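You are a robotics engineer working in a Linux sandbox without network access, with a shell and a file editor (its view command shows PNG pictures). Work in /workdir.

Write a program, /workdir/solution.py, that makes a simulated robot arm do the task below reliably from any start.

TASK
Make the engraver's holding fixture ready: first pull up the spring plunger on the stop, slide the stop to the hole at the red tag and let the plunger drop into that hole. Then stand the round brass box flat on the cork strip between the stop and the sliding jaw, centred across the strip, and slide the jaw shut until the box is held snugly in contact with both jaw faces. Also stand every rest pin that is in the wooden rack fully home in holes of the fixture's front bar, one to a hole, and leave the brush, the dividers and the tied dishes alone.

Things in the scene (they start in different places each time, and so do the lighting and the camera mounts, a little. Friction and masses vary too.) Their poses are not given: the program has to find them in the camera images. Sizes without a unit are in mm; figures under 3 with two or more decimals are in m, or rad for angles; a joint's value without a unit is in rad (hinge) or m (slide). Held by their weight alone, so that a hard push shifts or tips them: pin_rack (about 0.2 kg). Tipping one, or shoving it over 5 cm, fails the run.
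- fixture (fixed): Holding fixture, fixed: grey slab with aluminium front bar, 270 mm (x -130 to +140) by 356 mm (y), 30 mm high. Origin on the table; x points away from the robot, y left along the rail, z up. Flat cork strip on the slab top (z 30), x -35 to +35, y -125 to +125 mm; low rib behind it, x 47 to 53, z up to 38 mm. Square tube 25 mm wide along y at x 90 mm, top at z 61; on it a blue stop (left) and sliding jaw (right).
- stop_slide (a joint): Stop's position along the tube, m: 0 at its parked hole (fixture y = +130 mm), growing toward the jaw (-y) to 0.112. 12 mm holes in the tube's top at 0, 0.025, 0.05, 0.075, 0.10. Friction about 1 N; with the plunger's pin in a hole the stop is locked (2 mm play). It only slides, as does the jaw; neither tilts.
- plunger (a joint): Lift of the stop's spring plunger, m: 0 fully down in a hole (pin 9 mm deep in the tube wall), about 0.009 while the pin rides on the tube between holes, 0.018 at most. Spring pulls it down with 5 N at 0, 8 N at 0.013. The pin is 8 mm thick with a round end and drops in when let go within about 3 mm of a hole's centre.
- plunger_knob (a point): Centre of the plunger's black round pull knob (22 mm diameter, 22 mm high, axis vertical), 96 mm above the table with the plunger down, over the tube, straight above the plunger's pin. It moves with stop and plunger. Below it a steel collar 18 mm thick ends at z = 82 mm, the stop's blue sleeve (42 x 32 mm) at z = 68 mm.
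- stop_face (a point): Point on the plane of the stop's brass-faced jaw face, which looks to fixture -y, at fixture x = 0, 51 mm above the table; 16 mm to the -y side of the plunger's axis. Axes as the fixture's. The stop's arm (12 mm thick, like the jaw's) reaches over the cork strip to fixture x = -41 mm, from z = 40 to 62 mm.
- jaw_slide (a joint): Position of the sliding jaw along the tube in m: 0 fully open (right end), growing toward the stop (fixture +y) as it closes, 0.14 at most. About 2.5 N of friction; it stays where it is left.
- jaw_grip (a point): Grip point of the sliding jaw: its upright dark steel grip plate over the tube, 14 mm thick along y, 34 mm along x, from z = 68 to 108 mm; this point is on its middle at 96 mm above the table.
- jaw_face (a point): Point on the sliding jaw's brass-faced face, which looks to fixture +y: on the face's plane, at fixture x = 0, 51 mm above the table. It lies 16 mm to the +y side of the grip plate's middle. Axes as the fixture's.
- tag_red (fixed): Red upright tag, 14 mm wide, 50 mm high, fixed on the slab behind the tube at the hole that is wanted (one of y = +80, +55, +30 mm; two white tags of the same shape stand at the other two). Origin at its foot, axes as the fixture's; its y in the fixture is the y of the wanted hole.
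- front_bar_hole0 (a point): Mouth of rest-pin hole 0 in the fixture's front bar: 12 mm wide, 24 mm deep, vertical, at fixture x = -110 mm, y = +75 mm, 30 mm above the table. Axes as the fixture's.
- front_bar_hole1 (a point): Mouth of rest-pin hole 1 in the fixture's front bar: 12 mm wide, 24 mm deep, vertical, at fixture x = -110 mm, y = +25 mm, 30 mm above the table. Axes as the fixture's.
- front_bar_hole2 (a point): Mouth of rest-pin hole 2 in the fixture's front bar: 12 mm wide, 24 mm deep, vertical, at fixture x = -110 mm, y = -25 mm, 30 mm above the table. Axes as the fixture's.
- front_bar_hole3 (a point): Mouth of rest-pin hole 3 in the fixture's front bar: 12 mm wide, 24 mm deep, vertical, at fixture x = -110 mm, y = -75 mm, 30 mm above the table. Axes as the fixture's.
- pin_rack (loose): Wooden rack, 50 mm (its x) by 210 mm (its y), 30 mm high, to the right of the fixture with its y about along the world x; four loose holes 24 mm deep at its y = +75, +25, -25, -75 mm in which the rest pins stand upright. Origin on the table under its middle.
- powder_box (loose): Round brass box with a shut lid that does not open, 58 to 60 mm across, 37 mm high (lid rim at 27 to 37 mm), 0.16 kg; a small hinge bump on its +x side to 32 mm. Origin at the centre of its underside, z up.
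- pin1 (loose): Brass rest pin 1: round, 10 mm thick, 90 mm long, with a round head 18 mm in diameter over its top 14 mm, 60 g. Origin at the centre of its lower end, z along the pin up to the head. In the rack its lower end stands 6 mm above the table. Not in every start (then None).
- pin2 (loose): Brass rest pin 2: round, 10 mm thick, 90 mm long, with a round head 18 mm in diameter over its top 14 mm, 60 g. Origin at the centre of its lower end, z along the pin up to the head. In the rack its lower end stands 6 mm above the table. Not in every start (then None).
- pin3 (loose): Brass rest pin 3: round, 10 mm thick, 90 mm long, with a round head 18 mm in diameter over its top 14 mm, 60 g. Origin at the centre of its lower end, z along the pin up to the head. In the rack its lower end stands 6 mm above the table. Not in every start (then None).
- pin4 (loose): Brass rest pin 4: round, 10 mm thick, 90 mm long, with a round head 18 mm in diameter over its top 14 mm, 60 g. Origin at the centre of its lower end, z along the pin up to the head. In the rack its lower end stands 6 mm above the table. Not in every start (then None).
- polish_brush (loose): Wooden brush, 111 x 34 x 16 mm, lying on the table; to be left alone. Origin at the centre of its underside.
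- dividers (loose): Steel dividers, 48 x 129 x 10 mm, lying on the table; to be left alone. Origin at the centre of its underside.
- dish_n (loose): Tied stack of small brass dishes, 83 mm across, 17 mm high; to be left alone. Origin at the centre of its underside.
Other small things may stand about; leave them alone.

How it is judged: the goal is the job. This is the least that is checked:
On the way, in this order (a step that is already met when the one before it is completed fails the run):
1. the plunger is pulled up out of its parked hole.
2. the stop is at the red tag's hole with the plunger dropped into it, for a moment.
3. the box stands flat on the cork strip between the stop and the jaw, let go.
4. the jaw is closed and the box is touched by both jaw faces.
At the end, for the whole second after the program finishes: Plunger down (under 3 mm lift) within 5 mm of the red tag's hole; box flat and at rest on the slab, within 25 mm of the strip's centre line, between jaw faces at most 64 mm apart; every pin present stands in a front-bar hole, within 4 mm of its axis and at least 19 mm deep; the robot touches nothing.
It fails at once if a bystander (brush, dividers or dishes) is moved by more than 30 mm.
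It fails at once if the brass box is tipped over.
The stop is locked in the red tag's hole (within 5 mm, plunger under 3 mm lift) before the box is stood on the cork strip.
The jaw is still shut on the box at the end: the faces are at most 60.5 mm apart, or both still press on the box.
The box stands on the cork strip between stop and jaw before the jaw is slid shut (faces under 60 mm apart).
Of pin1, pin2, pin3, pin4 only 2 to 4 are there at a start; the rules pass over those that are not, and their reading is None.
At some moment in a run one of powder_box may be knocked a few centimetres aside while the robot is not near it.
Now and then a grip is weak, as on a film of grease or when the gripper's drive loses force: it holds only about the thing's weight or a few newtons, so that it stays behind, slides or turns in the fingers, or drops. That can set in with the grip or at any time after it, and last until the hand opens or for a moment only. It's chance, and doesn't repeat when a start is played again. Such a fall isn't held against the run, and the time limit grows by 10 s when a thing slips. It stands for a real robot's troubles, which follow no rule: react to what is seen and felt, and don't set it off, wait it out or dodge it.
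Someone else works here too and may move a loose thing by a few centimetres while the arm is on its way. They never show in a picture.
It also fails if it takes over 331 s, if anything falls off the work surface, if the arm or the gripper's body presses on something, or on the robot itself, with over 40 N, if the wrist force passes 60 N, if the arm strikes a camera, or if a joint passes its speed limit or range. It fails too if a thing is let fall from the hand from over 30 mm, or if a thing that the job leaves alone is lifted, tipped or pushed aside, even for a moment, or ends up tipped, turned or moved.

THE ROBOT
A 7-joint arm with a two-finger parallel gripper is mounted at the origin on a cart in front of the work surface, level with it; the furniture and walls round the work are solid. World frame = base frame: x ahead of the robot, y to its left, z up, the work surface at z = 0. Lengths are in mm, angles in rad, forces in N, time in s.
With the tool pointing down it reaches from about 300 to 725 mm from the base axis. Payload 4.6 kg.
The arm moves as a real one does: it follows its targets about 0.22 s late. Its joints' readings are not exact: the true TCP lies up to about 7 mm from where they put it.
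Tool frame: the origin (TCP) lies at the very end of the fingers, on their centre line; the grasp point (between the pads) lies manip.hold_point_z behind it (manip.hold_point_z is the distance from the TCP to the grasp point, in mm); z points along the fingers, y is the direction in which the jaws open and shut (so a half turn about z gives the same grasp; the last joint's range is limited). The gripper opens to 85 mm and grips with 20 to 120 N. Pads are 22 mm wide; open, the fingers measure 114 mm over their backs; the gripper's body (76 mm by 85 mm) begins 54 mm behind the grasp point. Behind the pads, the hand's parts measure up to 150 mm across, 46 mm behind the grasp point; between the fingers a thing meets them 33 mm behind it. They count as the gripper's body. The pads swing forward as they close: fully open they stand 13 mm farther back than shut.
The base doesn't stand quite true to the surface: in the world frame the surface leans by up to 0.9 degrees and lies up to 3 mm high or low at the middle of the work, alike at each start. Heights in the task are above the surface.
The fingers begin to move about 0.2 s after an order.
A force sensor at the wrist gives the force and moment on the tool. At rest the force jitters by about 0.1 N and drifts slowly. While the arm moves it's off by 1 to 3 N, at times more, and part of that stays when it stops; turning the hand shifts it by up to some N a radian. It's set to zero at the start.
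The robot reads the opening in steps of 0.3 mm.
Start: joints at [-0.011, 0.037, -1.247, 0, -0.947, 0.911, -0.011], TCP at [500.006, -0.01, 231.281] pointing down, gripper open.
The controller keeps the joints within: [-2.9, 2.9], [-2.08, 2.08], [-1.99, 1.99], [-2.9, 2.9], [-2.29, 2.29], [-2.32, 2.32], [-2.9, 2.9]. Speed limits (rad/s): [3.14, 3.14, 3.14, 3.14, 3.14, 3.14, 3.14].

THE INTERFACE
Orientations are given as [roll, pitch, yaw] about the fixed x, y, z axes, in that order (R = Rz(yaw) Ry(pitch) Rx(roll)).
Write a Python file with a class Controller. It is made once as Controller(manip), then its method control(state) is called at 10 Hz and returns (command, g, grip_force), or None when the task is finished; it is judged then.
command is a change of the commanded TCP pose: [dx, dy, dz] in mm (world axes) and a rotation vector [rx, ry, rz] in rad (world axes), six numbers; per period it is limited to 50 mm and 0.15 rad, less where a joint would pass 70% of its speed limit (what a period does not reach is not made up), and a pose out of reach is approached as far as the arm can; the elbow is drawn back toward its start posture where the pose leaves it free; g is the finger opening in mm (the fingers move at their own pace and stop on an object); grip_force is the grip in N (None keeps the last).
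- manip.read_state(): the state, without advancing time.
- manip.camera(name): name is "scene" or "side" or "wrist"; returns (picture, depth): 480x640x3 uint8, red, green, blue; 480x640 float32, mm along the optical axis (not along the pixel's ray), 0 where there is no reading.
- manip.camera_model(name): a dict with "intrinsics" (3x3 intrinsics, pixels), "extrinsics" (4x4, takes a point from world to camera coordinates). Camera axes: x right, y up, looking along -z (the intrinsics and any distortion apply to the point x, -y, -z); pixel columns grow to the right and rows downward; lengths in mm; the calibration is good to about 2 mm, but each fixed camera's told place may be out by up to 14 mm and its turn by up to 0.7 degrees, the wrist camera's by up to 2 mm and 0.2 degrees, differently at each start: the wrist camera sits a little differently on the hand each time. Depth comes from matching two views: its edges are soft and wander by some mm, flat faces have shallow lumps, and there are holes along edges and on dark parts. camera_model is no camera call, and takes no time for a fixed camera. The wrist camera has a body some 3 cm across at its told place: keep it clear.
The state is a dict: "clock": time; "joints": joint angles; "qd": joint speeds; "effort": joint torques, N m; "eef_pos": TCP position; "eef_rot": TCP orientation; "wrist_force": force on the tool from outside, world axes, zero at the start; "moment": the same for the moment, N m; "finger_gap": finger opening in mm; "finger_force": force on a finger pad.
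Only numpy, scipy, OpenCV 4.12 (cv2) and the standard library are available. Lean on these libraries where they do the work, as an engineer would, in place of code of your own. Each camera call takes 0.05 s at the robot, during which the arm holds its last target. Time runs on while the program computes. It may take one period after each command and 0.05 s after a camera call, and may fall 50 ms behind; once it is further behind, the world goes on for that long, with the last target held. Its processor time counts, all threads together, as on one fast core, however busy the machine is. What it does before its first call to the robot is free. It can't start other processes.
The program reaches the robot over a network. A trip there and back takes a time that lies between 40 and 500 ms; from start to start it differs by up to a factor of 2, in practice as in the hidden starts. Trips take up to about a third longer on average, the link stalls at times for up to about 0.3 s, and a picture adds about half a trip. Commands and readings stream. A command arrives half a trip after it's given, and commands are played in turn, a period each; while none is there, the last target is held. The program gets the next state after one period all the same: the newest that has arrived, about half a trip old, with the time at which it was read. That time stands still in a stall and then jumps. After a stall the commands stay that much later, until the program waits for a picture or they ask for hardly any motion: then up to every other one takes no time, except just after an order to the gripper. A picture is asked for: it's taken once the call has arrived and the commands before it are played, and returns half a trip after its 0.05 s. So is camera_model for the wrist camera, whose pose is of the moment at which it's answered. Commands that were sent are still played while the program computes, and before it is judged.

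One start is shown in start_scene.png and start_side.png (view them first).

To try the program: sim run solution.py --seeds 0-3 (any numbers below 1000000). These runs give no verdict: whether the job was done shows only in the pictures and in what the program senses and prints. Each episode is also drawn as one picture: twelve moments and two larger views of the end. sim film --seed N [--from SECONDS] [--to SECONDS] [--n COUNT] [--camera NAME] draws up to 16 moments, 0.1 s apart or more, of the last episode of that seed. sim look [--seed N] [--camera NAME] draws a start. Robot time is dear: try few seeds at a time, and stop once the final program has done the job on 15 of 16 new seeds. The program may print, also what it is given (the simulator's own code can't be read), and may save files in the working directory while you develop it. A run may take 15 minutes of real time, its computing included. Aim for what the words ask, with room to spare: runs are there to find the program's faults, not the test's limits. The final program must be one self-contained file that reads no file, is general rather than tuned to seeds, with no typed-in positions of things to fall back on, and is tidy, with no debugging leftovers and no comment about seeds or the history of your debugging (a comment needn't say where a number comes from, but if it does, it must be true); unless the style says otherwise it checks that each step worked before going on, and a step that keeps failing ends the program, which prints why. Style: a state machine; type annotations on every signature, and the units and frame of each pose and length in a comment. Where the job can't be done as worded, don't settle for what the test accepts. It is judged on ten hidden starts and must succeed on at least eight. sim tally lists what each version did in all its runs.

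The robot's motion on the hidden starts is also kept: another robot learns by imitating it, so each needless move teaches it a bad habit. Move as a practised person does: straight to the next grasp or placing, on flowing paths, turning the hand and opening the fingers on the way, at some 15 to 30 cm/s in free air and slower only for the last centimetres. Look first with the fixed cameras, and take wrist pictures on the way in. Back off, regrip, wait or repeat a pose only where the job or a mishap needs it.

View /workdir/start_scene.png

View /workdir/start_side.png

```bash
cd /workdir; ls -la; sim --help; sim run --help; sim look --help; sim film --help; nproc; python3 -c "import cv2, scipy, numpy; print(cv2.__version__, scipy.__version__, numpy.__version__)"; python3 -c "import matplotlib"
```

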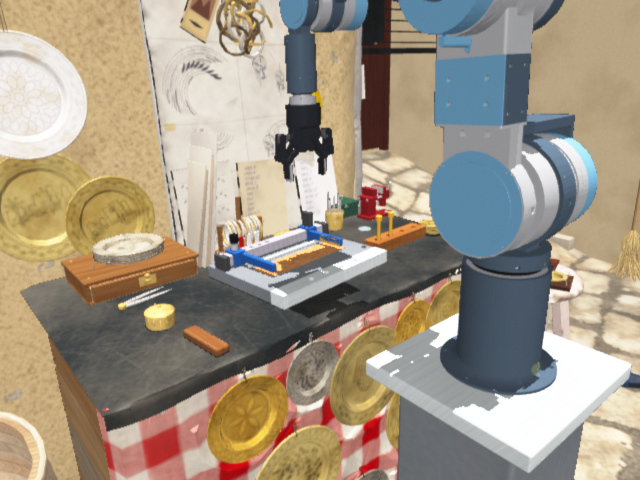

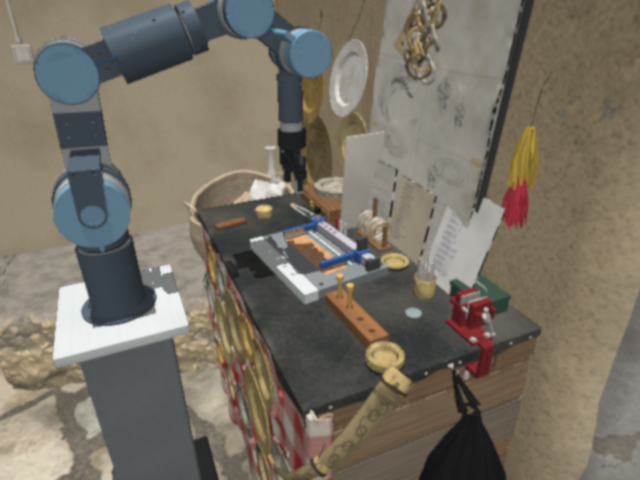

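```text
total 796
drwxr-xr-x  3 agent agent   4096 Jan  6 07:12 .
drwxr-xr-x 23 root  root    4096 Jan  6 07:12 ..
drwxr-xr-x  2 agent agent   4096 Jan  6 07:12 pics
-rw-r--r--  1 agent agent 433007 Jan  1  1970 start_scene.png
-rw-r--r--  1 agent agent 367394 Jan  1  1970 start_side.png
usage: sim [-h] {run,look,film,tally} ...

positional arguments:
  {run,look,film,tally}

options:
  -h, --help            show this help message and exit
usage: sim run [-h] [--seeds SEEDS] [--film] program

positional arguments:
  program

options:
  -h, --help     show this help message and exit
  --seeds SEEDS
  --film
usage: sim look [-h] [--seed SEED] [--camera CAMERA]

options:
  -h, --help       show this help message and exit
  --seed SEED
  --camera CAMERA
usage: sim film [-h] [--seed SEED] [--from START] [--to STOP] [--n N]
                [--camera CAMERA]

options:
  -h, --help       show this help message and exit
  --seed SEED
  --from START
  --to STOP
  --n N
  --camera CAMERA
4
4.12.0 1.16.1 2.3.5
Traceback (most recent call last):
  File "<string>", line 1, in <module>
    import matplotlib
ModuleNotFoundError: No module named 'matplotlib'
```

```bash
cd /workdir; mkdir -p data; cat > probe.py <<'E'
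import numpy as np, pickle, time, os, glob
class Controller:
    def __init__(s, manip):
        s.m=manip; s.k=0; s.d={}
        print([a for a in dir(manip) if not a.startswith('_')], manip.hold_point_z)
    def control(s, st):
        if s.k==0:
            print(st)
            for c in ['scene','side','wrist']:
                t=s.m.read_state()['clock']
                im,d=s.m.camera(c); cm=s.m.camera_model(c)
                s.d[c]=(im,d,cm); print(c,cm,t,s.m.read_state()['clock'])
            s.d['state']=st
            n=len(glob.glob('data/p*.pkl'))
            pickle.dump(s.d,open('data/p%d.pkl'%n,'wb'))
        s.k+=1
        if s.k>3: return None
        return np.zeros(6),85,None
E
sim run probe.py --seeds 0-5; ls pics data
```

```text
seed 0: ran (2.25 s)
  peaks (forces smoothed over 0.04 s; joint_speed as a share of its limit): {'wrist_N': 0.01, 'joint_speed': 0.0}
  printed:
    ['Unreachable', 'camera', 'camera_model', 'hold_point_z', 'read_state'] 18.700000000000003
    {'clock': 0.0, 'joints': array([-1.13074331e-02,  3.71800856e-02, -1.24720099e+00,  5.94239269e-05,
           -9.47185750e-01,  9.10680766e-01, -1.12893727e-02]), 'qd': array([-1.37256727e-03, -5.55124504e-04, -1.19524051e-03,  5.40891388e-05,
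            9.54401697e-04,  2.10596436e-03,  2.11349306e-04]), 'effort': array([ 2.24169231e-01, -5.09227048e+01,  4.82799674e+01, -2.38394818e+00,
            5.19883277e+00,  6.49357233e-02,  2.38653620e-02]), 'eef_pos': array([4.99814754e+02, 1.61792669e-02, 2.31022568e+02]), 'eef_rot': array([-3.14152828e+00,  6.54256711e-04, -3.51305558e-05]), 'wrist_force': array([0., 0., 0.]), 'moment': array([-0.00301075, -0.00194746, -0.00452864]), 'finger_force': 0.0, 'finger_gap': 85.43999999999998}
    scene {'intrinsics': array([[507.23522121,   0.        , 313.5882638 ],
           [  0.        , 507.23522121, 241.07938415],
           [  0.        ,   0.        ,   1.        ]]), 'extrinsics': array([[-6.46253760e-01, -7.62683182e-01, -2.58928640e-02,
             2.71706607e+02],
           [ 2.32765996e-01, -2.29318686e-01,  9.45110010e-01,
            -2.04973472e+02],
           [-7.26757228e-01,  6.04753920e-01,  3.25724774e-01,
            -8.28336925e+02],
           [ 0.00000000e+00,  0.00000000e+00,  0.00000000e+00,
             1.00000000e+00]])} 0.0 0.125
    side {'intrinsics': array([[471.97861356,   0.        , 318.7435871 ],
           [  0.        , 471.97861356, 237.03630651],
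           [  0.        ,   0.        ,   1.        ]]), 'extrinsics': array([[ 9.13001399e-01, -4.07277893e-01, -2.35194023e-02,
            -4.91349689e+02],
           [ 2.04344183e-01,  4.06661117e-01,  8.90432586e-01,
            -1.56292187e+02],
           [-3.53089081e-01, -8.17772250e-01,  4.54507038e-01,
            -1.21118035e+03],
           [ 0.00000000e+00,  0.00000000e+00,  0.00000000e+00,
             1.00000000e+00]])} 0.125 0.2667
    wrist {'intrinsics': array([[368.06674434,   0.        , 313.75833786],
           [  0.        , 368.06674434, 239.41884757],
           [  0.        ,   0.        ,   1.        ]]), 'extrinsics': array([[-4.43235447e-04, -9.99999807e-01,  4.35361038e-04,
            -1.87251250e+01],
           [ 9.56946419e-01, -5.50522360e-04, -2.90264100e-01,
            -4.40796947e+02],
           [ 2.90264284e-01,  2.87961848e-04,  9.56946478e-01,
            -5.24053255e+02],
           [ 0.00000000e+00,  0.00000000e+00,  0.00000000e+00,
             1.00000000e+00]])} 0.2667 0.55
seed 1: ran (2.53 s)
  peaks (forces smoothed over 0.04 s; joint_speed as a share of its limit): {'wrist_N': 0.02, 'joint_speed': 0.0}
  printed:
    ['Unreachable', 'camera', 'camera_model', 'hold_point_z', 'read_state'] 18.700000000000003
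    {'clock': 0.0, 'joints': array([-1.13006893e-02,  3.71862660e-02, -1.24721040e+00,  5.27112466e-05,
           -9.47183845e-01,  9.10698604e-01, -1.13027022e-02]), 'qd': array([-1.17636988e-03, -5.68533672e-05,  1.36453557e-03,  1.21478331e-03,
            1.12281886e-03,  1.08754671e-03,  5.95735765e-04]), 'effort': array([ 2.27658132e-01, -5.08967441e+01,  4.82924477e+01, -2.35304483e+00,
            5.22195827e+00,  7.49064648e-02,  2.34588867e-02]), 'eef_pos': array([4.99805401e+02, 1.65285351e-02, 2.31015136e+02]), 'eef_rot': array([-3.14153436e+00,  6.85844208e-04, -1.69568604e-05]), 'wrist_force': array([0., 0., 0.]), 'moment': array([ 0.00446891, -0.01022465,  0.00302507]), 'finger_force': 0.0, 'finger_gap': 85.43999999999998}
    scene {'intrinsics': array([[507.23522121,   0.        , 313.5882638 ],
           [  0.        , 507.23522121, 241.07938415],
           [  0.        ,   0.        ,   1.        ]]), 'extrinsics': array([[-6.18517207e-01, -7.85745340e-01, -6.38167074e-03,
             3.16658383e+02],
           [ 2.50454935e-01, -2.04836202e-01,  9.46210577e-01,
            -2.10888197e+02],
           [-7.44787748e-01,  5.83649202e-01,  3.23488514e-01,
            -8.15978496e+02],
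           [ 0.00000000e+00,  0.00000000e+00,  0.00000000e+00,
             1.00000000e+00]])} 0.0 0.1667
    side {'intrinsics': array([[471.97861356,   0.        , 318.7435871 ],
           [  0.        , 471.97861356, 237.03630651],
           [  0.        ,   0.        ,   1.        ]]), 'extrinsics': array([[ 9.17547860e-01, -3.97550397e-01, -7.72050189e-03,
            -5.05742732e+02],
           [ 1.99811025e-01,  4.44203800e-01,  8.73360486e-01,
            -1.28730235e+02],
           [-3.43775331e-01, -8.02892687e-01,  4.87013199e-01,
            -1.21919332e+03],
           [ 0.00000000e+00,  0.00000000e+00,  0.00000000e+00,
             1.00000000e+00]])} 0.1667 0.4167
    wrist {'intrinsics': array([[368.06674434,   0.        , 313.75833786],
           [  0.        , 368.06674434, 239.41884757],
           [  0.        ,   0.        ,   1.        ]]), 'extrinsics': array([[-4.43510132e-04, -9.99999807e-01,  4.35483874e-04,
            -1.87250724e+01],
           [ 9.56946425e-01, -5.50820868e-04, -2.90264080e-01,
            -4.40796547e+02],
           [ 2.90264264e-01,  2.87999676e-04,  9.56946485e-01,
            -5.24054872e+02],
           [ 0.00000000e+00,  0.00000000e+00,  0.00000000e+00,
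             1.00000000e+00]])} 0.4167 0.8
seed 2: ran (2.32 s)
  peaks (forces smoothed over 0.04 s; joint_speed as a share of its limit): {'wrist_N': 0.02, 'joint_speed': 0.0}
  printed:
    ['Unreachable', 'camera', 'camera_model', 'hold_point_z', 'read_state'] 18.700000000000003
    {'clock': 0.0, 'joints': array([-1.12916122e-02,  3.71864968e-02, -1.24720606e+00,  5.87950524e-05,
           -9.47191182e-01,  9.10704014e-01, -1.12982079e-02]), 'qd': array([ 0.00080549,  0.00047846,  0.00071997, -0.00092404,  0.00095719,
            0.00040296,  0.000181  ]), 'effort': array([ 2.23700890e-01, -5.09205731e+01,  4.82536473e+01, -2.38423135e+00,
            5.20594499e+00,  6.66976415e-02, -4.21527888e-03]), 'eef_pos': array([4.99801596e+02, 2.39422444e-02, 2.31016298e+02]), 'eef_rot': array([-3.14152843e+00,  6.94418963e-04, -1.06506188e-05]), 'wrist_force': array([0., 0., 0.]), 'moment': array([ 0.00112548,  0.00587169, -0.00319794]), 'finger_force': 0.0, 'finger_gap': 85.43999999999998}
    scene {'intrinsics': array([[507.23522121,   0.        , 313.5882638 ],
           [  0.        , 507.23522121, 241.07938415],
           [  0.        ,   0.        ,   1.        ]]), 'extrinsics': array([[-6.27007079e-01, -7.79012967e-01, -9.59083367e-04,
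             2.78316198e+02],
           [ 2.57054229e-01, -2.08058079e-01,  9.43734581e-01,
            -2.06628491e+02],
           [-7.35381021e-01,  5.91481727e-01,  3.30702466e-01,
            -8.34327370e+02],
           [ 0.00000000e+00,  0.00000000e+00,  0.00000000e+00,
             1.00000000e+00]])} 0.0 0.225
    side {'intrinsics': array([[471.97861356,   0.        , 318.7435871 ],
           [  0.        , 471.97861356, 237.03630651],
           [  0.        ,   0.        ,   1.        ]]), 'extrinsics': array([[ 9.19259462e-01, -3.93529354e-01, -9.83304794e-03,
            -5.06665561e+02],
           [ 1.83701400e-01,  4.06754622e-01,  8.94876792e-01,
            -1.82918421e+02],
           [-3.48160648e-01, -8.24430303e-01,  4.46204928e-01,
            -1.21042677e+03],
           [ 0.00000000e+00,  0.00000000e+00,  0.00000000e+00,
             1.00000000e+00]])} 0.225 0.375
    wrist {'intrinsics': array([[368.06674434,   0.        , 313.75833786],
           [  0.        , 368.06674434, 239.41884757],
           [  0.        ,   0.        ,   1.        ]]), 'extrinsics': array([[-4.43475483e-04, -9.99999807e-01,  4.35369493e-04,
            -1.87244657e+01],
           [ 9.56946441e-01, -5.50754495e-04, -2.90264028e-01,
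            -4.40794255e+02],
           [ 2.90264212e-01,  2.87900307e-04,  9.56946500e-01,
            -5.24055972e+02],
           [ 0.00000000e+00,  0.00000000e+00,  0.00000000e+00,
             1.00000000e+00]])} 0.375 0.6417
seed 3: ran (2.44 s)
  peaks (forces smoothed over 0.04 s; joint_speed as a share of its limit): {'wrist_N': 0.02, 'joint_speed': 0.0}
  printed:
    ['Unreachable', 'camera', 'camera_model', 'hold_point_z', 'read_state'] 18.700000000000003
    {'clock': 0.0, 'joints': array([-1.12981529e-02,  3.71852834e-02, -1.24721280e+00,  5.80286711e-05,
           -9.47174769e-01,  9.10695050e-01, -1.12960814e-02]), 'qd': array([ 1.05149169e-04,  7.43262508e-04, -3.48850854e-04, -6.11656786e-04,
            3.07169975e-04, -7.47226909e-04,  6.03202572e-06]), 'effort': array([ 2.50057804e-01, -5.09094869e+01,  4.82672011e+01, -2.40794007e+00,
            5.20527006e+00,  8.17659043e-02,  2.88770034e-02]), 'eef_pos': array([4.99810104e+02, 2.02201628e-02, 2.31015412e+02]), 'eef_rot': array([-3.14152939e+00,  6.74573758e-04, -1.95363441e-05]), 'wrist_force': array([0., 0., 0.]), 'moment': array([-0.00297425, -0.00413475, -0.00632275]), 'finger_force': 0.0, 'finger_gap': 85.43999999999998}
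    scene {'intrinsics': array([[507.23522121,   0.        , 313.5882638 ],
           [  0.        , 507.23522121, 241.07938415],
           [  0.        ,   0.        ,   1.        ]]), 'extrinsics': array([[-6.12878876e-01, -7.89754199e-01,  2.58416034e-02,
             2.96293110e+02],
           [ 2.64640009e-01, -1.74336009e-01,  9.48458023e-01,
            -2.33850567e+02],
           [-7.44543585e-01,  5.88128609e-01,  3.15847415e-01,
            -8.29045474e+02],
           [ 0.00000000e+00,  0.00000000e+00,  0.00000000e+00,
             1.00000000e+00]])} 0.0 0.1583
    side {'intrinsics': array([[471.97861356,   0.        , 318.7435871 ],
           [  0.        , 471.97861356, 237.03630651],
           [  0.        ,   0.        ,   1.        ]]), 'extrinsics': array([[ 9.20011784e-01, -3.90305679e-01,  3.52107157e-02,
            -5.10474257e+02],
           [ 1.54946201e-01,  4.44811322e-01,  8.82119358e-01,
            -1.23807624e+02],
           [-3.59958320e-01, -8.06104438e-01,  4.69708040e-01,
            -1.21277190e+03],
           [ 0.00000000e+00,  0.00000000e+00,  0.00000000e+00,
             1.00000000e+00]])} 0.1583 0.375
    wrist {'intrinsics': array([[368.06674434,   0.        , 313.75833786],
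           [  0.        , 368.06674434, 239.41884757],
           [  0.        ,   0.        ,   1.        ]]), 'extrinsics': array([[-4.43457608e-04, -9.99999807e-01,  4.35347764e-04,
            -1.87248058e+01],
           [ 9.56946454e-01, -5.50731069e-04, -2.90263986e-01,
            -4.40796079e+02],
           [ 2.90264169e-01,  2.87884726e-04,  9.56946513e-01,
            -5.24054092e+02],
           [ 0.00000000e+00,  0.00000000e+00,  0.00000000e+00,
             1.00000000e+00]])} 0.375 0.7
seed 4: ran (2.33 s)
  peaks (forces smoothed over 0.04 s; joint_speed as a share of its limit): {'wrist_N': 0.02, 'joint_speed': 0.0}
  printed:
    ['Unreachable', 'camera', 'camera_model', 'hold_point_z', 'read_state'] 18.700000000000003
    {'clock': 0.0, 'joints': array([-1.12991001e-02,  3.71865499e-02, -1.24720796e+00,  6.34360709e-05,
           -9.47182438e-01,  9.10694591e-01, -1.13107157e-02]), 'qd': array([-4.18798011e-04, -5.95267488e-04, -7.00033616e-04,  3.70517061e-04,
            8.21748537e-04, -1.99633688e-04,  2.55331443e-06]), 'effort': array([ 2.33017351e-01, -5.09415832e+01,  4.82577143e+01, -2.37947046e+00,
            5.19346020e+00,  1.00874423e-01, -1.05042640e-02]), 'eef_pos': array([4.99808405e+02, 2.22848761e-02, 2.31016264e+02]), 'eef_rot': array([-3.14152415e+00,  6.78159154e-04, -4.31762420e-06]), 'wrist_force': array([0., 0., 0.]), 'moment': array([ 0.01174398, -0.00843501,  0.01261169]), 'finger_force': 0.0, 'finger_gap': 85.43999999999998}
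    scene {'intrinsics': array([[507.23522121,   0.        , 313.5882638 ],
           [  0.        , 507.23522121, 241.07938415],
           [  0.        ,   0.        ,   1.        ]]), 'extrinsics': array([[-6.27802030e-01, -7.78280781e-01,  1.19848500e-02,
             2.99381603e+02],
           [ 2.70880097e-01, -2.04019421e-01,  9.40744412e-01,
            -2.24631689e+02],
           [-7.29718154e-01,  5.93847709e-01,  3.38904581e-01,
            -8.45520194e+02],
           [ 0.00000000e+00,  0.00000000e+00,  0.00000000e+00,
             1.00000000e+00]])} 0.0 0.15
    side {'intrinsics': array([[471.97861356,   0.        , 318.7435871 ],
           [  0.        , 471.97861356, 237.03630651],
           [  0.        ,   0.        ,   1.        ]]), 'extrinsics': array([[ 9.17759734e-01, -3.96717463e-01,  1.82298041e-02,
            -5.13227859e+02],
           [ 1.69110297e-01,  4.31926130e-01,  8.85912821e-01,
            -1.47281124e+02],
           [-3.59331015e-01, -8.09972267e-01,  4.63493418e-01,
            -1.21515981e+03],
           [ 0.00000000e+00,  0.00000000e+00,  0.00000000e+00,
             1.00000000e+00]])} 0.15 0.3167
    wrist {'intrinsics': array([[368.06674434,   0.        , 313.75833786],
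           [  0.        , 368.06674434, 239.41884757],
           [  0.        ,   0.        ,   1.        ]]), 'extrinsics': array([[-4.43462157e-04, -9.99999807e-01,  4.35349307e-04,
            -1.87251938e+01],
           [ 9.56946403e-01, -5.50735920e-04, -2.90264151e-01,
            -4.40797201e+02],
           [ 2.90264335e-01,  2.87884787e-04,  9.56946463e-01,
            -5.24055123e+02],
           [ 0.00000000e+00,  0.00000000e+00,  0.00000000e+00,
             1.00000000e+00]])} 0.3167 0.6
seed 5: ran (2.58 s)
  peaks (forces smoothed over 0.04 s; joint_speed as a share of its limit): {'wrist_N': 0.02, 'joint_speed': 0.0}
  printed:
    ['Unreachable', 'camera', 'camera_model', 'hold_point_z', 'read_state'] 18.700000000000003
    {'clock': 0.0, 'joints': array([-1.12976448e-02,  3.71793992e-02, -1.24720972e+00,  4.77445496e-05,
           -9.47181157e-01,  9.10686117e-01, -1.13127583e-02]), 'qd': array([-6.88957632e-04, -1.18877635e-03,  3.23919551e-04,  3.31738007e-05,
            8.98569412e-04, -1.62305236e-03, -7.75340236e-04]), 'effort': array([ 2.43845509e-01, -5.09478886e+01,  4.82815077e+01, -2.41988964e+00,
            5.18877552e+00,  6.02503347e-02,  3.44595460e-02]), 'eef_pos': array([4.99811848e+02, 1.56637817e-02, 2.31019226e+02]), 'eef_rot': array([-3.14153937e+00,  6.63178079e-04, -5.26353281e-06]), 'wrist_force': array([0., 0., 0.]), 'moment': array([-0.0009925 ,  0.00265661,  0.00425857]), 'finger_force': 0.0, 'finger_gap': 85.43999999999998}
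    scene {'intrinsics': array([[507.23522121,   0.        , 313.5882638 ],
           [  0.        , 507.23522121, 241.07938415],
           [  0.        ,   0.        ,   1.        ]]), 'extrinsics': array([[-6.18247911e-01, -7.85963616e-01, -5.54208994e-03,
             3.20453369e+02],
           [ 2.29518619e-01, -1.87276801e-01,  9.55117063e-01,
            -2.32956826e+02],
           [-7.51725165e-01,  5.89227116e-01,  2.96176774e-01,
            -8.24184159e+02],
           [ 0.00000000e+00,  0.00000000e+00,  0.00000000e+00,
             1.00000000e+00]])} 0.0 0.1167
    side {'intrinsics': array([[471.97861356,   0.        , 318.7435871 ],
           [  0.        , 471.97861356, 237.03630651],
           [  0.        ,   0.        ,   1.        ]]), 'extrinsics': array([[ 9.27816856e-01, -3.72734591e-01, -1.49935594e-02,
            -4.83852545e+02],
           [ 1.81113131e-01,  4.14963129e-01,  8.91629764e-01,
            -1.61113690e+02],
           [-3.26119481e-01, -8.29984654e-01,  4.52516915e-01,
            -1.22928430e+03],
           [ 0.00000000e+00,  0.00000000e+00,  0.00000000e+00,
             1.00000000e+00]])} 0.1167 0.525
    wrist {'intrinsics': array([[368.06674434,   0.        , 313.75833786],
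           [  0.        , 368.06674434, 239.41884757],
           [  0.        ,   0.        ,   1.        ]]), 'extrinsics': array([[-4.43462248e-04, -9.99999807e-01,  4.35329067e-04,
            -1.87244195e+01],
           [ 9.56946499e-01, -5.50730037e-04, -2.90263835e-01,
            -4.40794573e+02],
           [ 2.90264019e-01,  2.87865574e-04,  9.56946559e-01,
            -5.24054894e+02],
           [ 0.00000000e+00,  0.00000000e+00,  0.00000000e+00,
             1.00000000e+00]])} 0.525 0.8583
seed 0 drawn, picture: /workdir/pics/film_6_0.png
seed 1 drawn, picture: /workdir/pics/film_6_1.png
seed 2 drawn, picture: /workdir/pics/film_6_2.png
seed 3 drawn, picture: /workdir/pics/film_6_3.png
seed 4 drawn, picture: /workdir/pics/film_6_4.png
seed 5 drawn, picture: /workdir/pics/film_6_5.png
6 run
data:
p0.pkl
p1.pkl
p2.pkl
p3.pkl
p4.pkl
p5.pkl

pics:
film_6_0.png
film_6_1.png
film_6_2.png
film_6_3.png
film_6_4.png
film_6_5.png
```

```bash
cd /workdir; cat > v.py <<'E'
import numpy as np, pickle, cv2
def cloud(d,cm):
    K=cm['intrinsics'];T=np.linalg.inv(cm['extrinsics'])
    v,u=np.mgrid[:480,:640]
    P=np.stack([(u-K[0,2])/K[0,0]*d,-(v-K[1,2])/K[1,1]*d,-d],-1)
    return P@T[:3,:3].T+T[:3,3]
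def hm(z,lo=-10,hi=120):
    return cv2.applyColorMap(np.clip((z-lo)/(hi-lo)*255,0,255).astype(np.uint8),cv2.COLORMAP_TURBO)
if __name__=='__main__':
  D=[pickle.load(open(f'data/p{i}.pkl','rb')) for i in range(6)]
  cv2.imwrite('a.png',np.vstack([np.hstack([D[r*3+c]['wrist'][0][...,::-1] for c in range(3)]) for r in range(2)]))
  rows=[]
  for c in ['scene','side','wrist']:
    im,d,cm=D[0][c];P=cloud(d,cm);h=hm(P[...,2]);h[d==0]=0
    rows.append(np.hstack([im[...,::-1],h])); print(np.linalg.inv(cm['extrinsics'])[:3,3])
  cv2.imwrite('b.png',np.vstack(rows))
  rows=[]
  for i in range(6):
    r=[]
    for c in ['scene','side']:
      im,d,cm=D[i][c];P=cloud(d,cm);m=(d>0)&(P[...,2]<150)&(P[...,2]>-30);p=P[m];col=im[m];o=np.argsort(p[:,2]);p=p[o];col=col[o]
      t=np.zeros((300,700,3),np.uint8);u=((700-p[:,1])/2).astype(int);v=((850-p[:,0])/2).astype(int);k=(u>=0)&(u<700)&(v>=0)&(v<300)
      t[v[k],u[k]]=col[k][:,::-1];r.append(t)
    rows.append(np.hstack(r))
  cv2.imwrite('c.png',np.vstack(rows))
E
python3 v.py
```

View /workdir/a.png

View /workdir/b.png

View /workdir/c.png

```text
[-378.69757603  661.16181426  470.56760048]
[   52.88579496 -1127.02759193   678.10139899]
[573.92470315 -18.8168826  373.55153939]
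```

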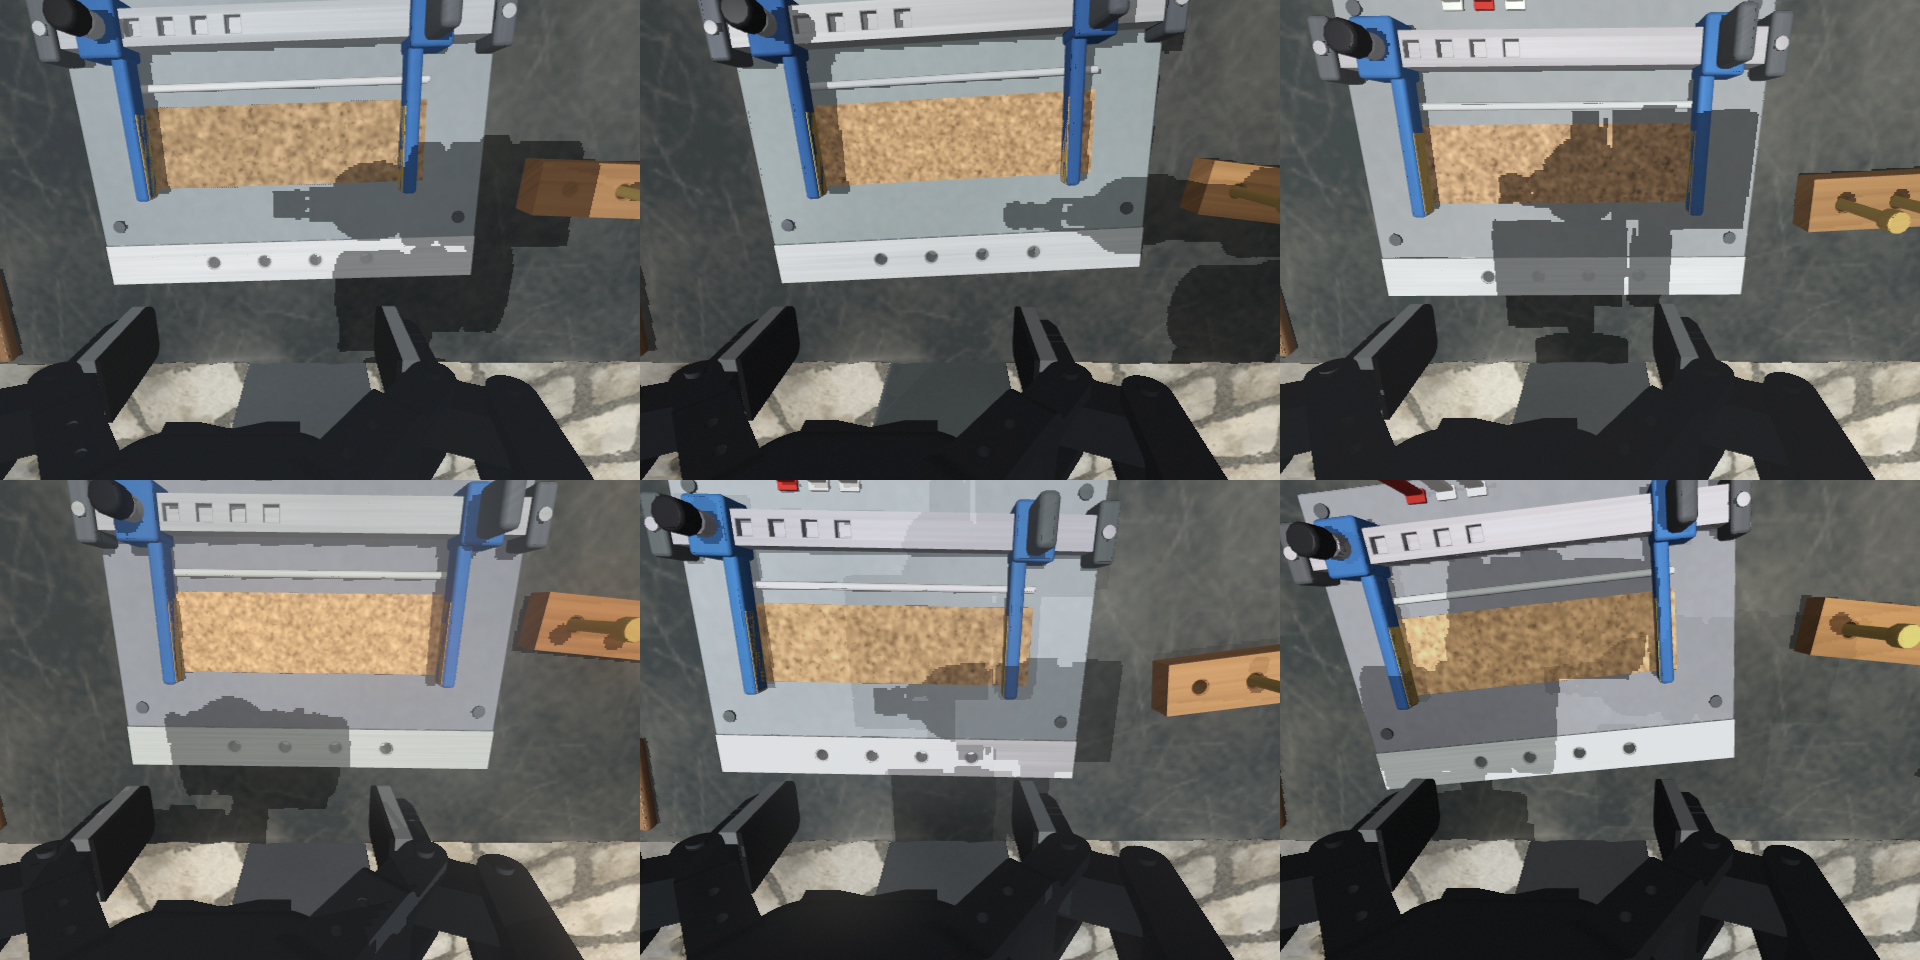

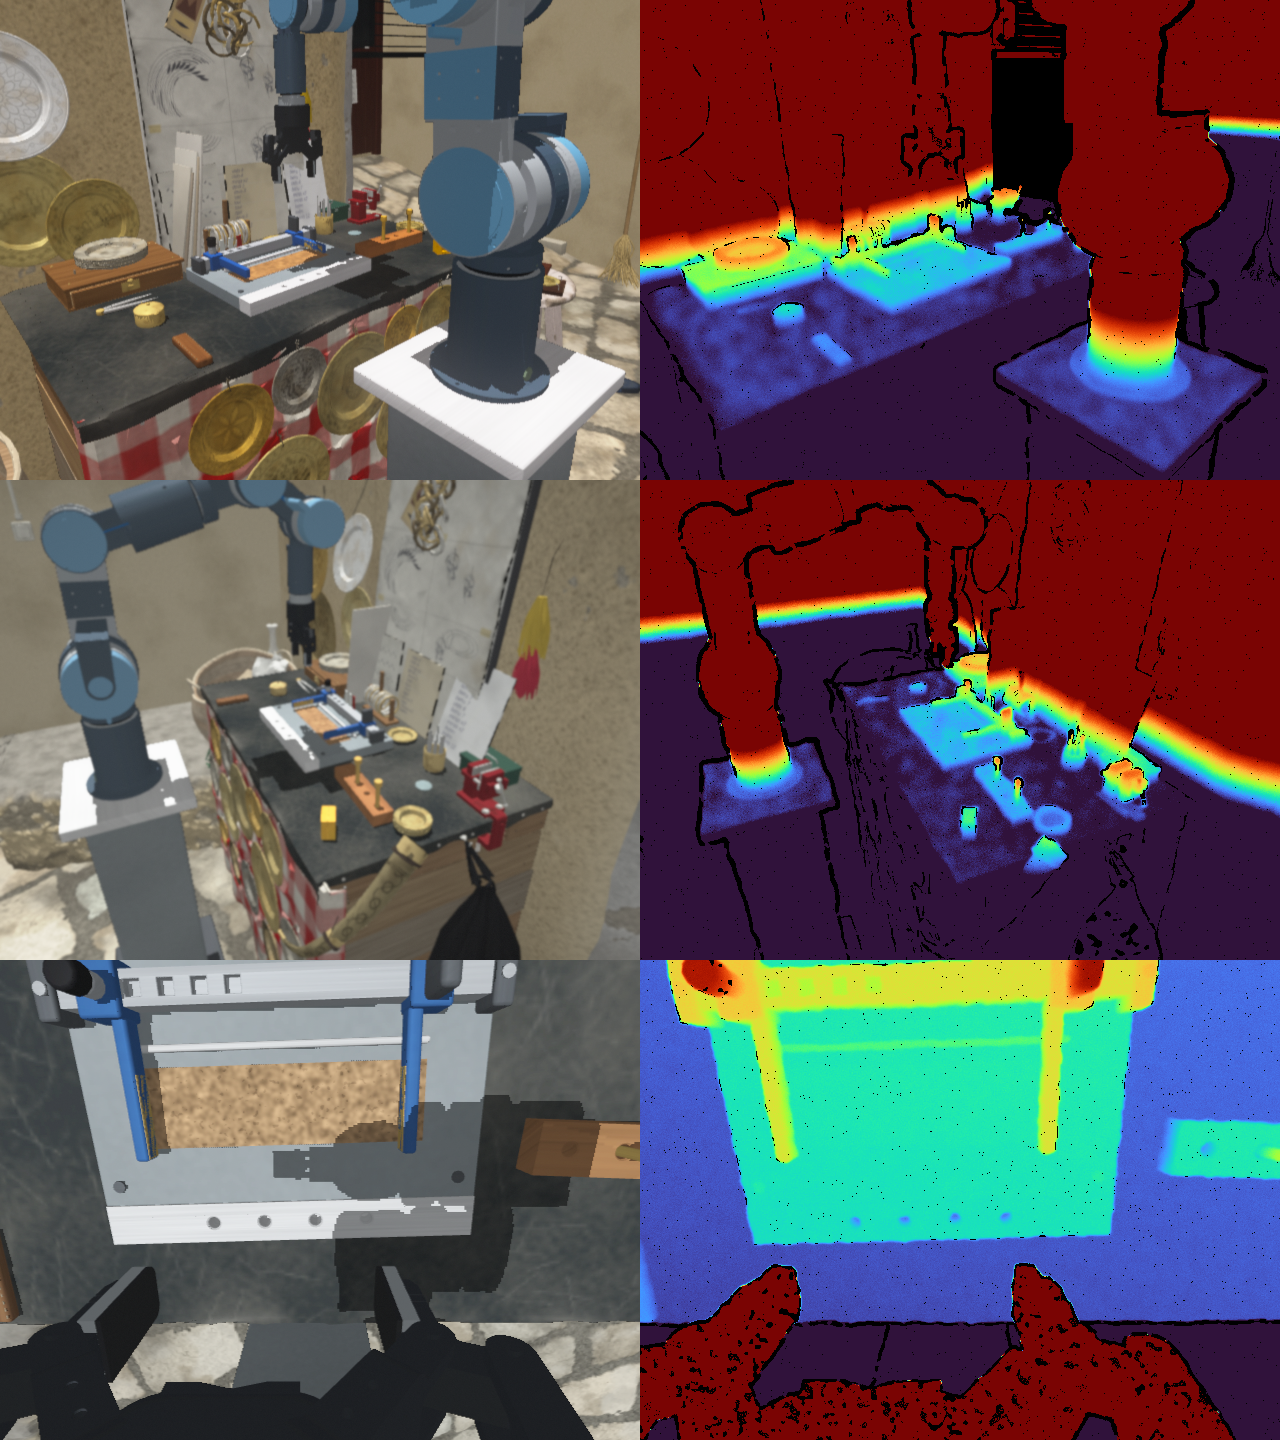

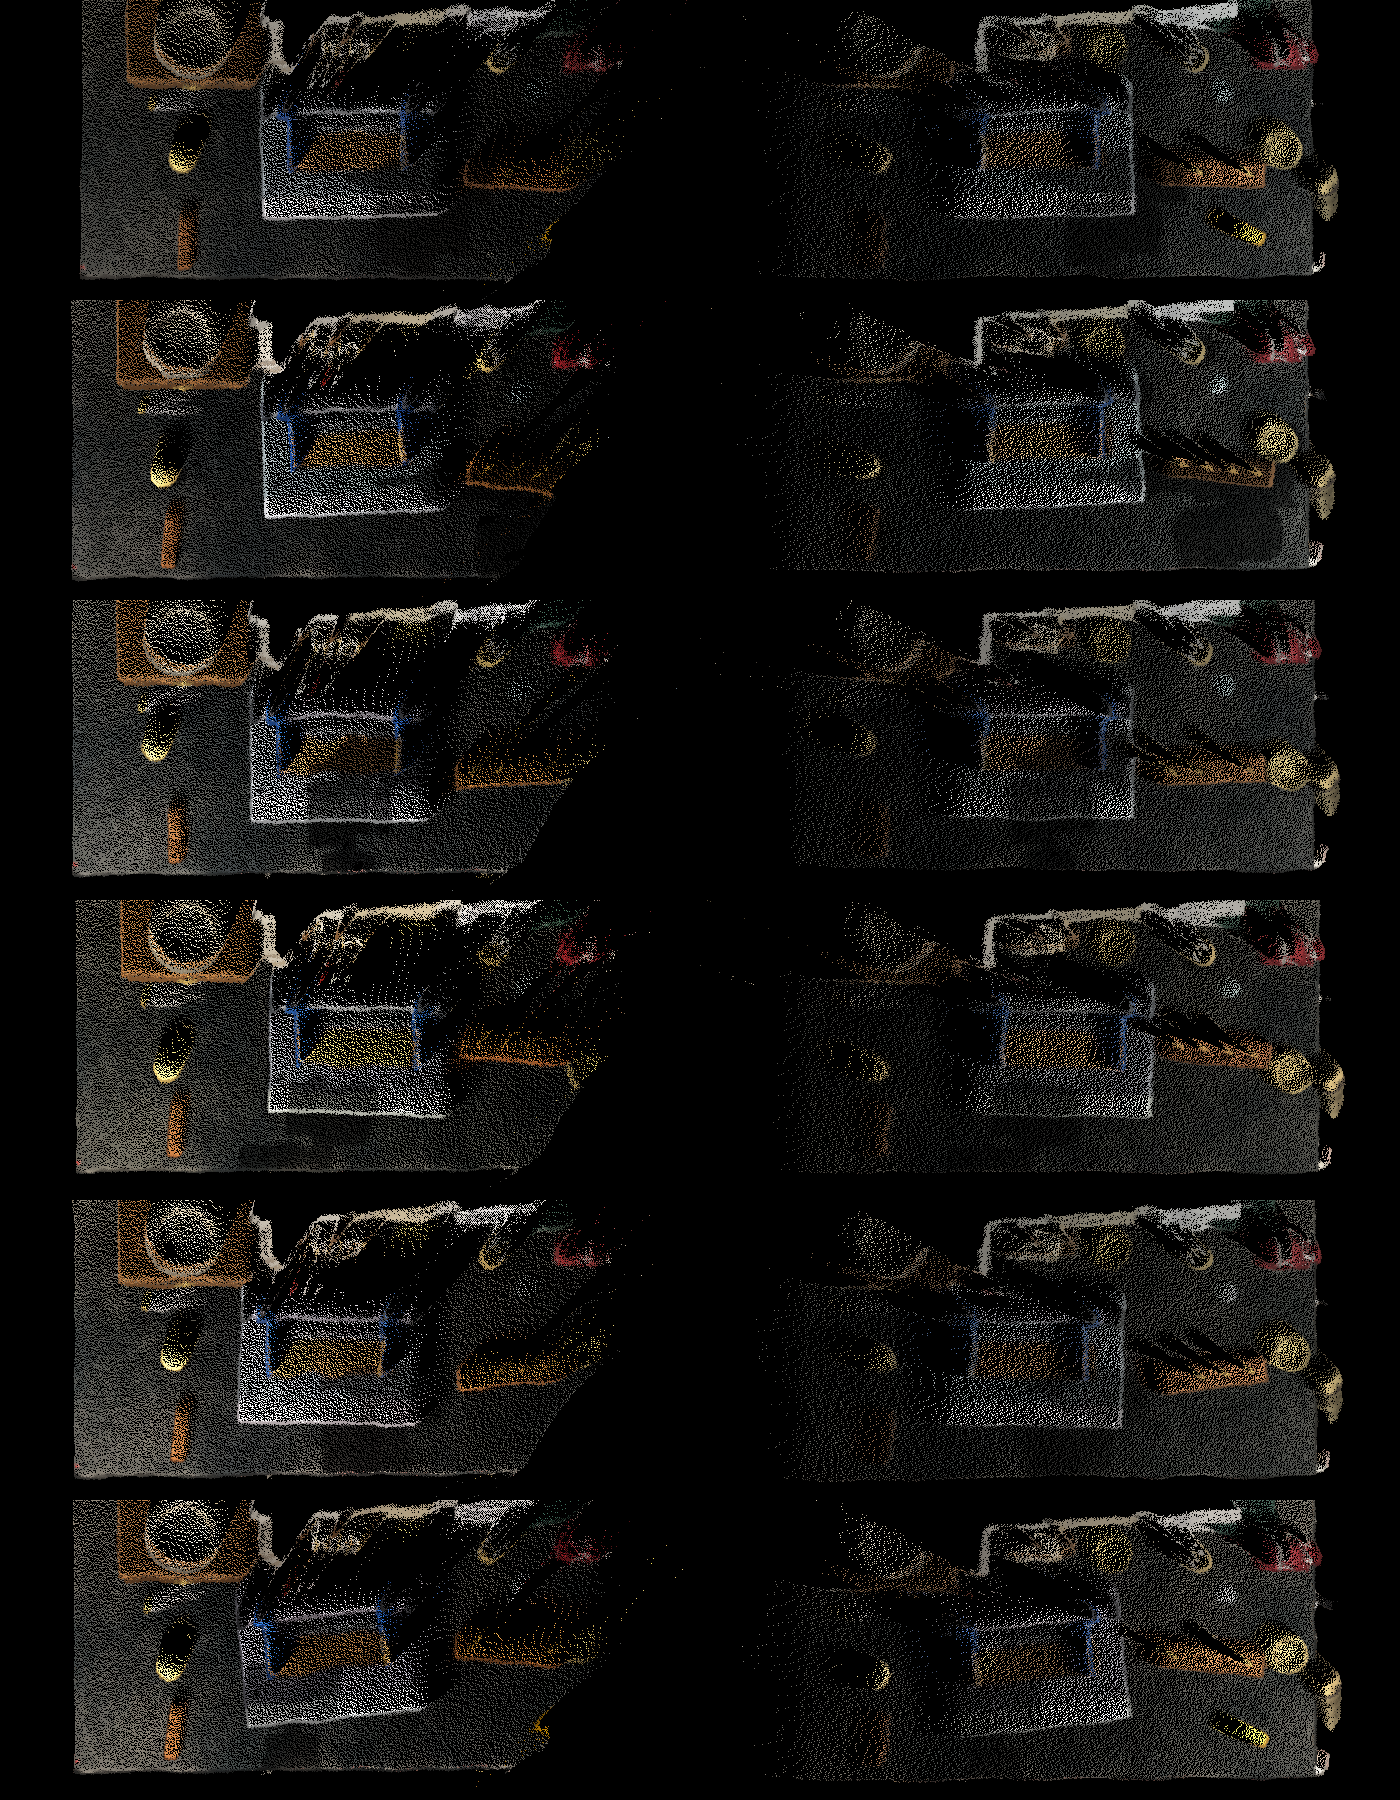

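```bash
cd /workdir; cat > a1.py <<'E'
from v import *
D=[pickle.load(open(f'data/p{i}.pkl','rb')) for i in range(6)]
def plane(p):
    m=np.ones(len(p),bool)
    A=np.c_[p[:,0]-540,p[:,1],np.ones(len(p))]
    c=np.array([0,0,np.median(p[:,2])])
    for t in (6,3,2,1.5,1.5):
        m=np.abs(A@c-p[:,2])<t
        c=np.linalg.lstsq(A[m],p[m,2],rcond=None)[0]
    return c,np.std((A@c-p[:,2])[m])
for i in range(6):
    im,d,cm=D[i]['wrist'];P=cloud(d,cm);z=P[...,2]
    print(i,plane(P[(d>0)&(z>22)&(z<45)]),plane(P[(d>0)&(z>-10)&(z<15)]))
    for c in ['scene','side']:
        im,d,cm=D[i][c];P=cloud(d,cm);z=P[...,2]
        print('   ',c,plane(P[(d>0)&(z>-25)&(z<25)&(P[...,0]>320)&(P[...,0]<750)&(abs(P[...,1])<500)]))
im,d,cm=D[4]['wrist'];P=cloud(d,cm)
h=hm(P[...,2],24,42)
cv2.imwrite('a.png',np.vstack([cv2.resize(im[:400,:,::-1],None,fx=2.5,fy=2.5,interpolation=cv2.INTER_CUBIC),cv2.resize(h[:320],None,fx=2.5,fy=2.5)]))
E
python3 a1.py
```

View /workdir/a.png

```text
0 (array([ 1.65032124e-02, -4.40716444e-03,  3.41117354e+01]), np.float64(0.6895800761041129)) (array([ 0.01528737, -0.00463875,  3.91707089]), np.float64(0.6764008484079961))
    scene (array([-2.35298475e-03,  5.01926073e-03, -5.70630840e+00]), np.float64(0.8280078621910524))
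    side (array([-4.79649751e-03,  1.43050200e-03, -7.83147624e+00]), np.float64(0.8359794200746603))
1 (array([ 1.75585429e-02, -8.93817808e-03,  3.37525461e+01]), np.float64(0.6916363119620553)) (array([ 0.01581382, -0.00910597,  3.58942725]), np.float64(0.6760071331931212))
    scene (array([ 5.22200774e-03,  5.32578873e-03, -1.28453240e+01]), np.float64(0.820593893706147))
    side (array([9.72532317e-03, 4.13344869e-03, 6.16087065e+00]), np.float64(0.8377596024604019))
2 (array([ 1.56458762e-02, -5.78617621e-03,  3.41722467e+01]), np.float64(0.6897472406932059)) (array([ 0.01473509, -0.00587728,  3.95170218]), np.float64(0.6777316849834145))
    scene (array([ 0.00571886, -0.00827956,  2.12263756]), np.float64(0.8142852901316018))
    side (array([ 3.34046551e-03, -8.82997695e-03, -9.31598171e+00]), np.float64(0.8399237989873993))
3 (array([ 1.59219646e-02, -6.53995018e-03,  3.52060760e+01]), np.float64(0.6909028285940315)) (array([ 0.01496746, -0.00666303,  5.07476202]), np.float64(0.6763788083075906))
    scene (array([ 5.15746788e-03,  2.54356449e-03, -9.21162284e+00]), np.float64(0.8173650037151292))
    side (array([ 5.90952946e-04, -3.34658882e-03, -7.29286024e+00]), np.float64(0.8377005047497316))
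4 (array([ 1.54418847e-02, -6.56627098e-03,  3.27019636e+01]), np.float64(0.6948482650096576)) (array([ 0.01500103, -0.00665384,  2.60045178]), np.float64(0.6787470803497222))
    scene (array([-0.00131213, -0.00377487,  0.60367435]), np.float64(0.8253373921016842))
    side (array([-2.00562305e-03,  6.68492742e-04, -3.35731381e+00]), np.float64(0.8438406202347652))
5 (array([ 1.66380592e-02, -7.53429496e-03,  3.39185252e+01]), np.float64(0.6908606820836888)) (array([ 0.01608925, -0.0077796 ,  3.87132366]), np.float64(0.6776167082049691))
    scene (array([-2.86415450e-04, -9.26063661e-03,  2.47186164e+00]), np.float64(0.83507556745086))
    side (array([3.44733352e-03, 1.20300914e-03, 1.23484588e+01]), np.float64(0.844039244200492))
```

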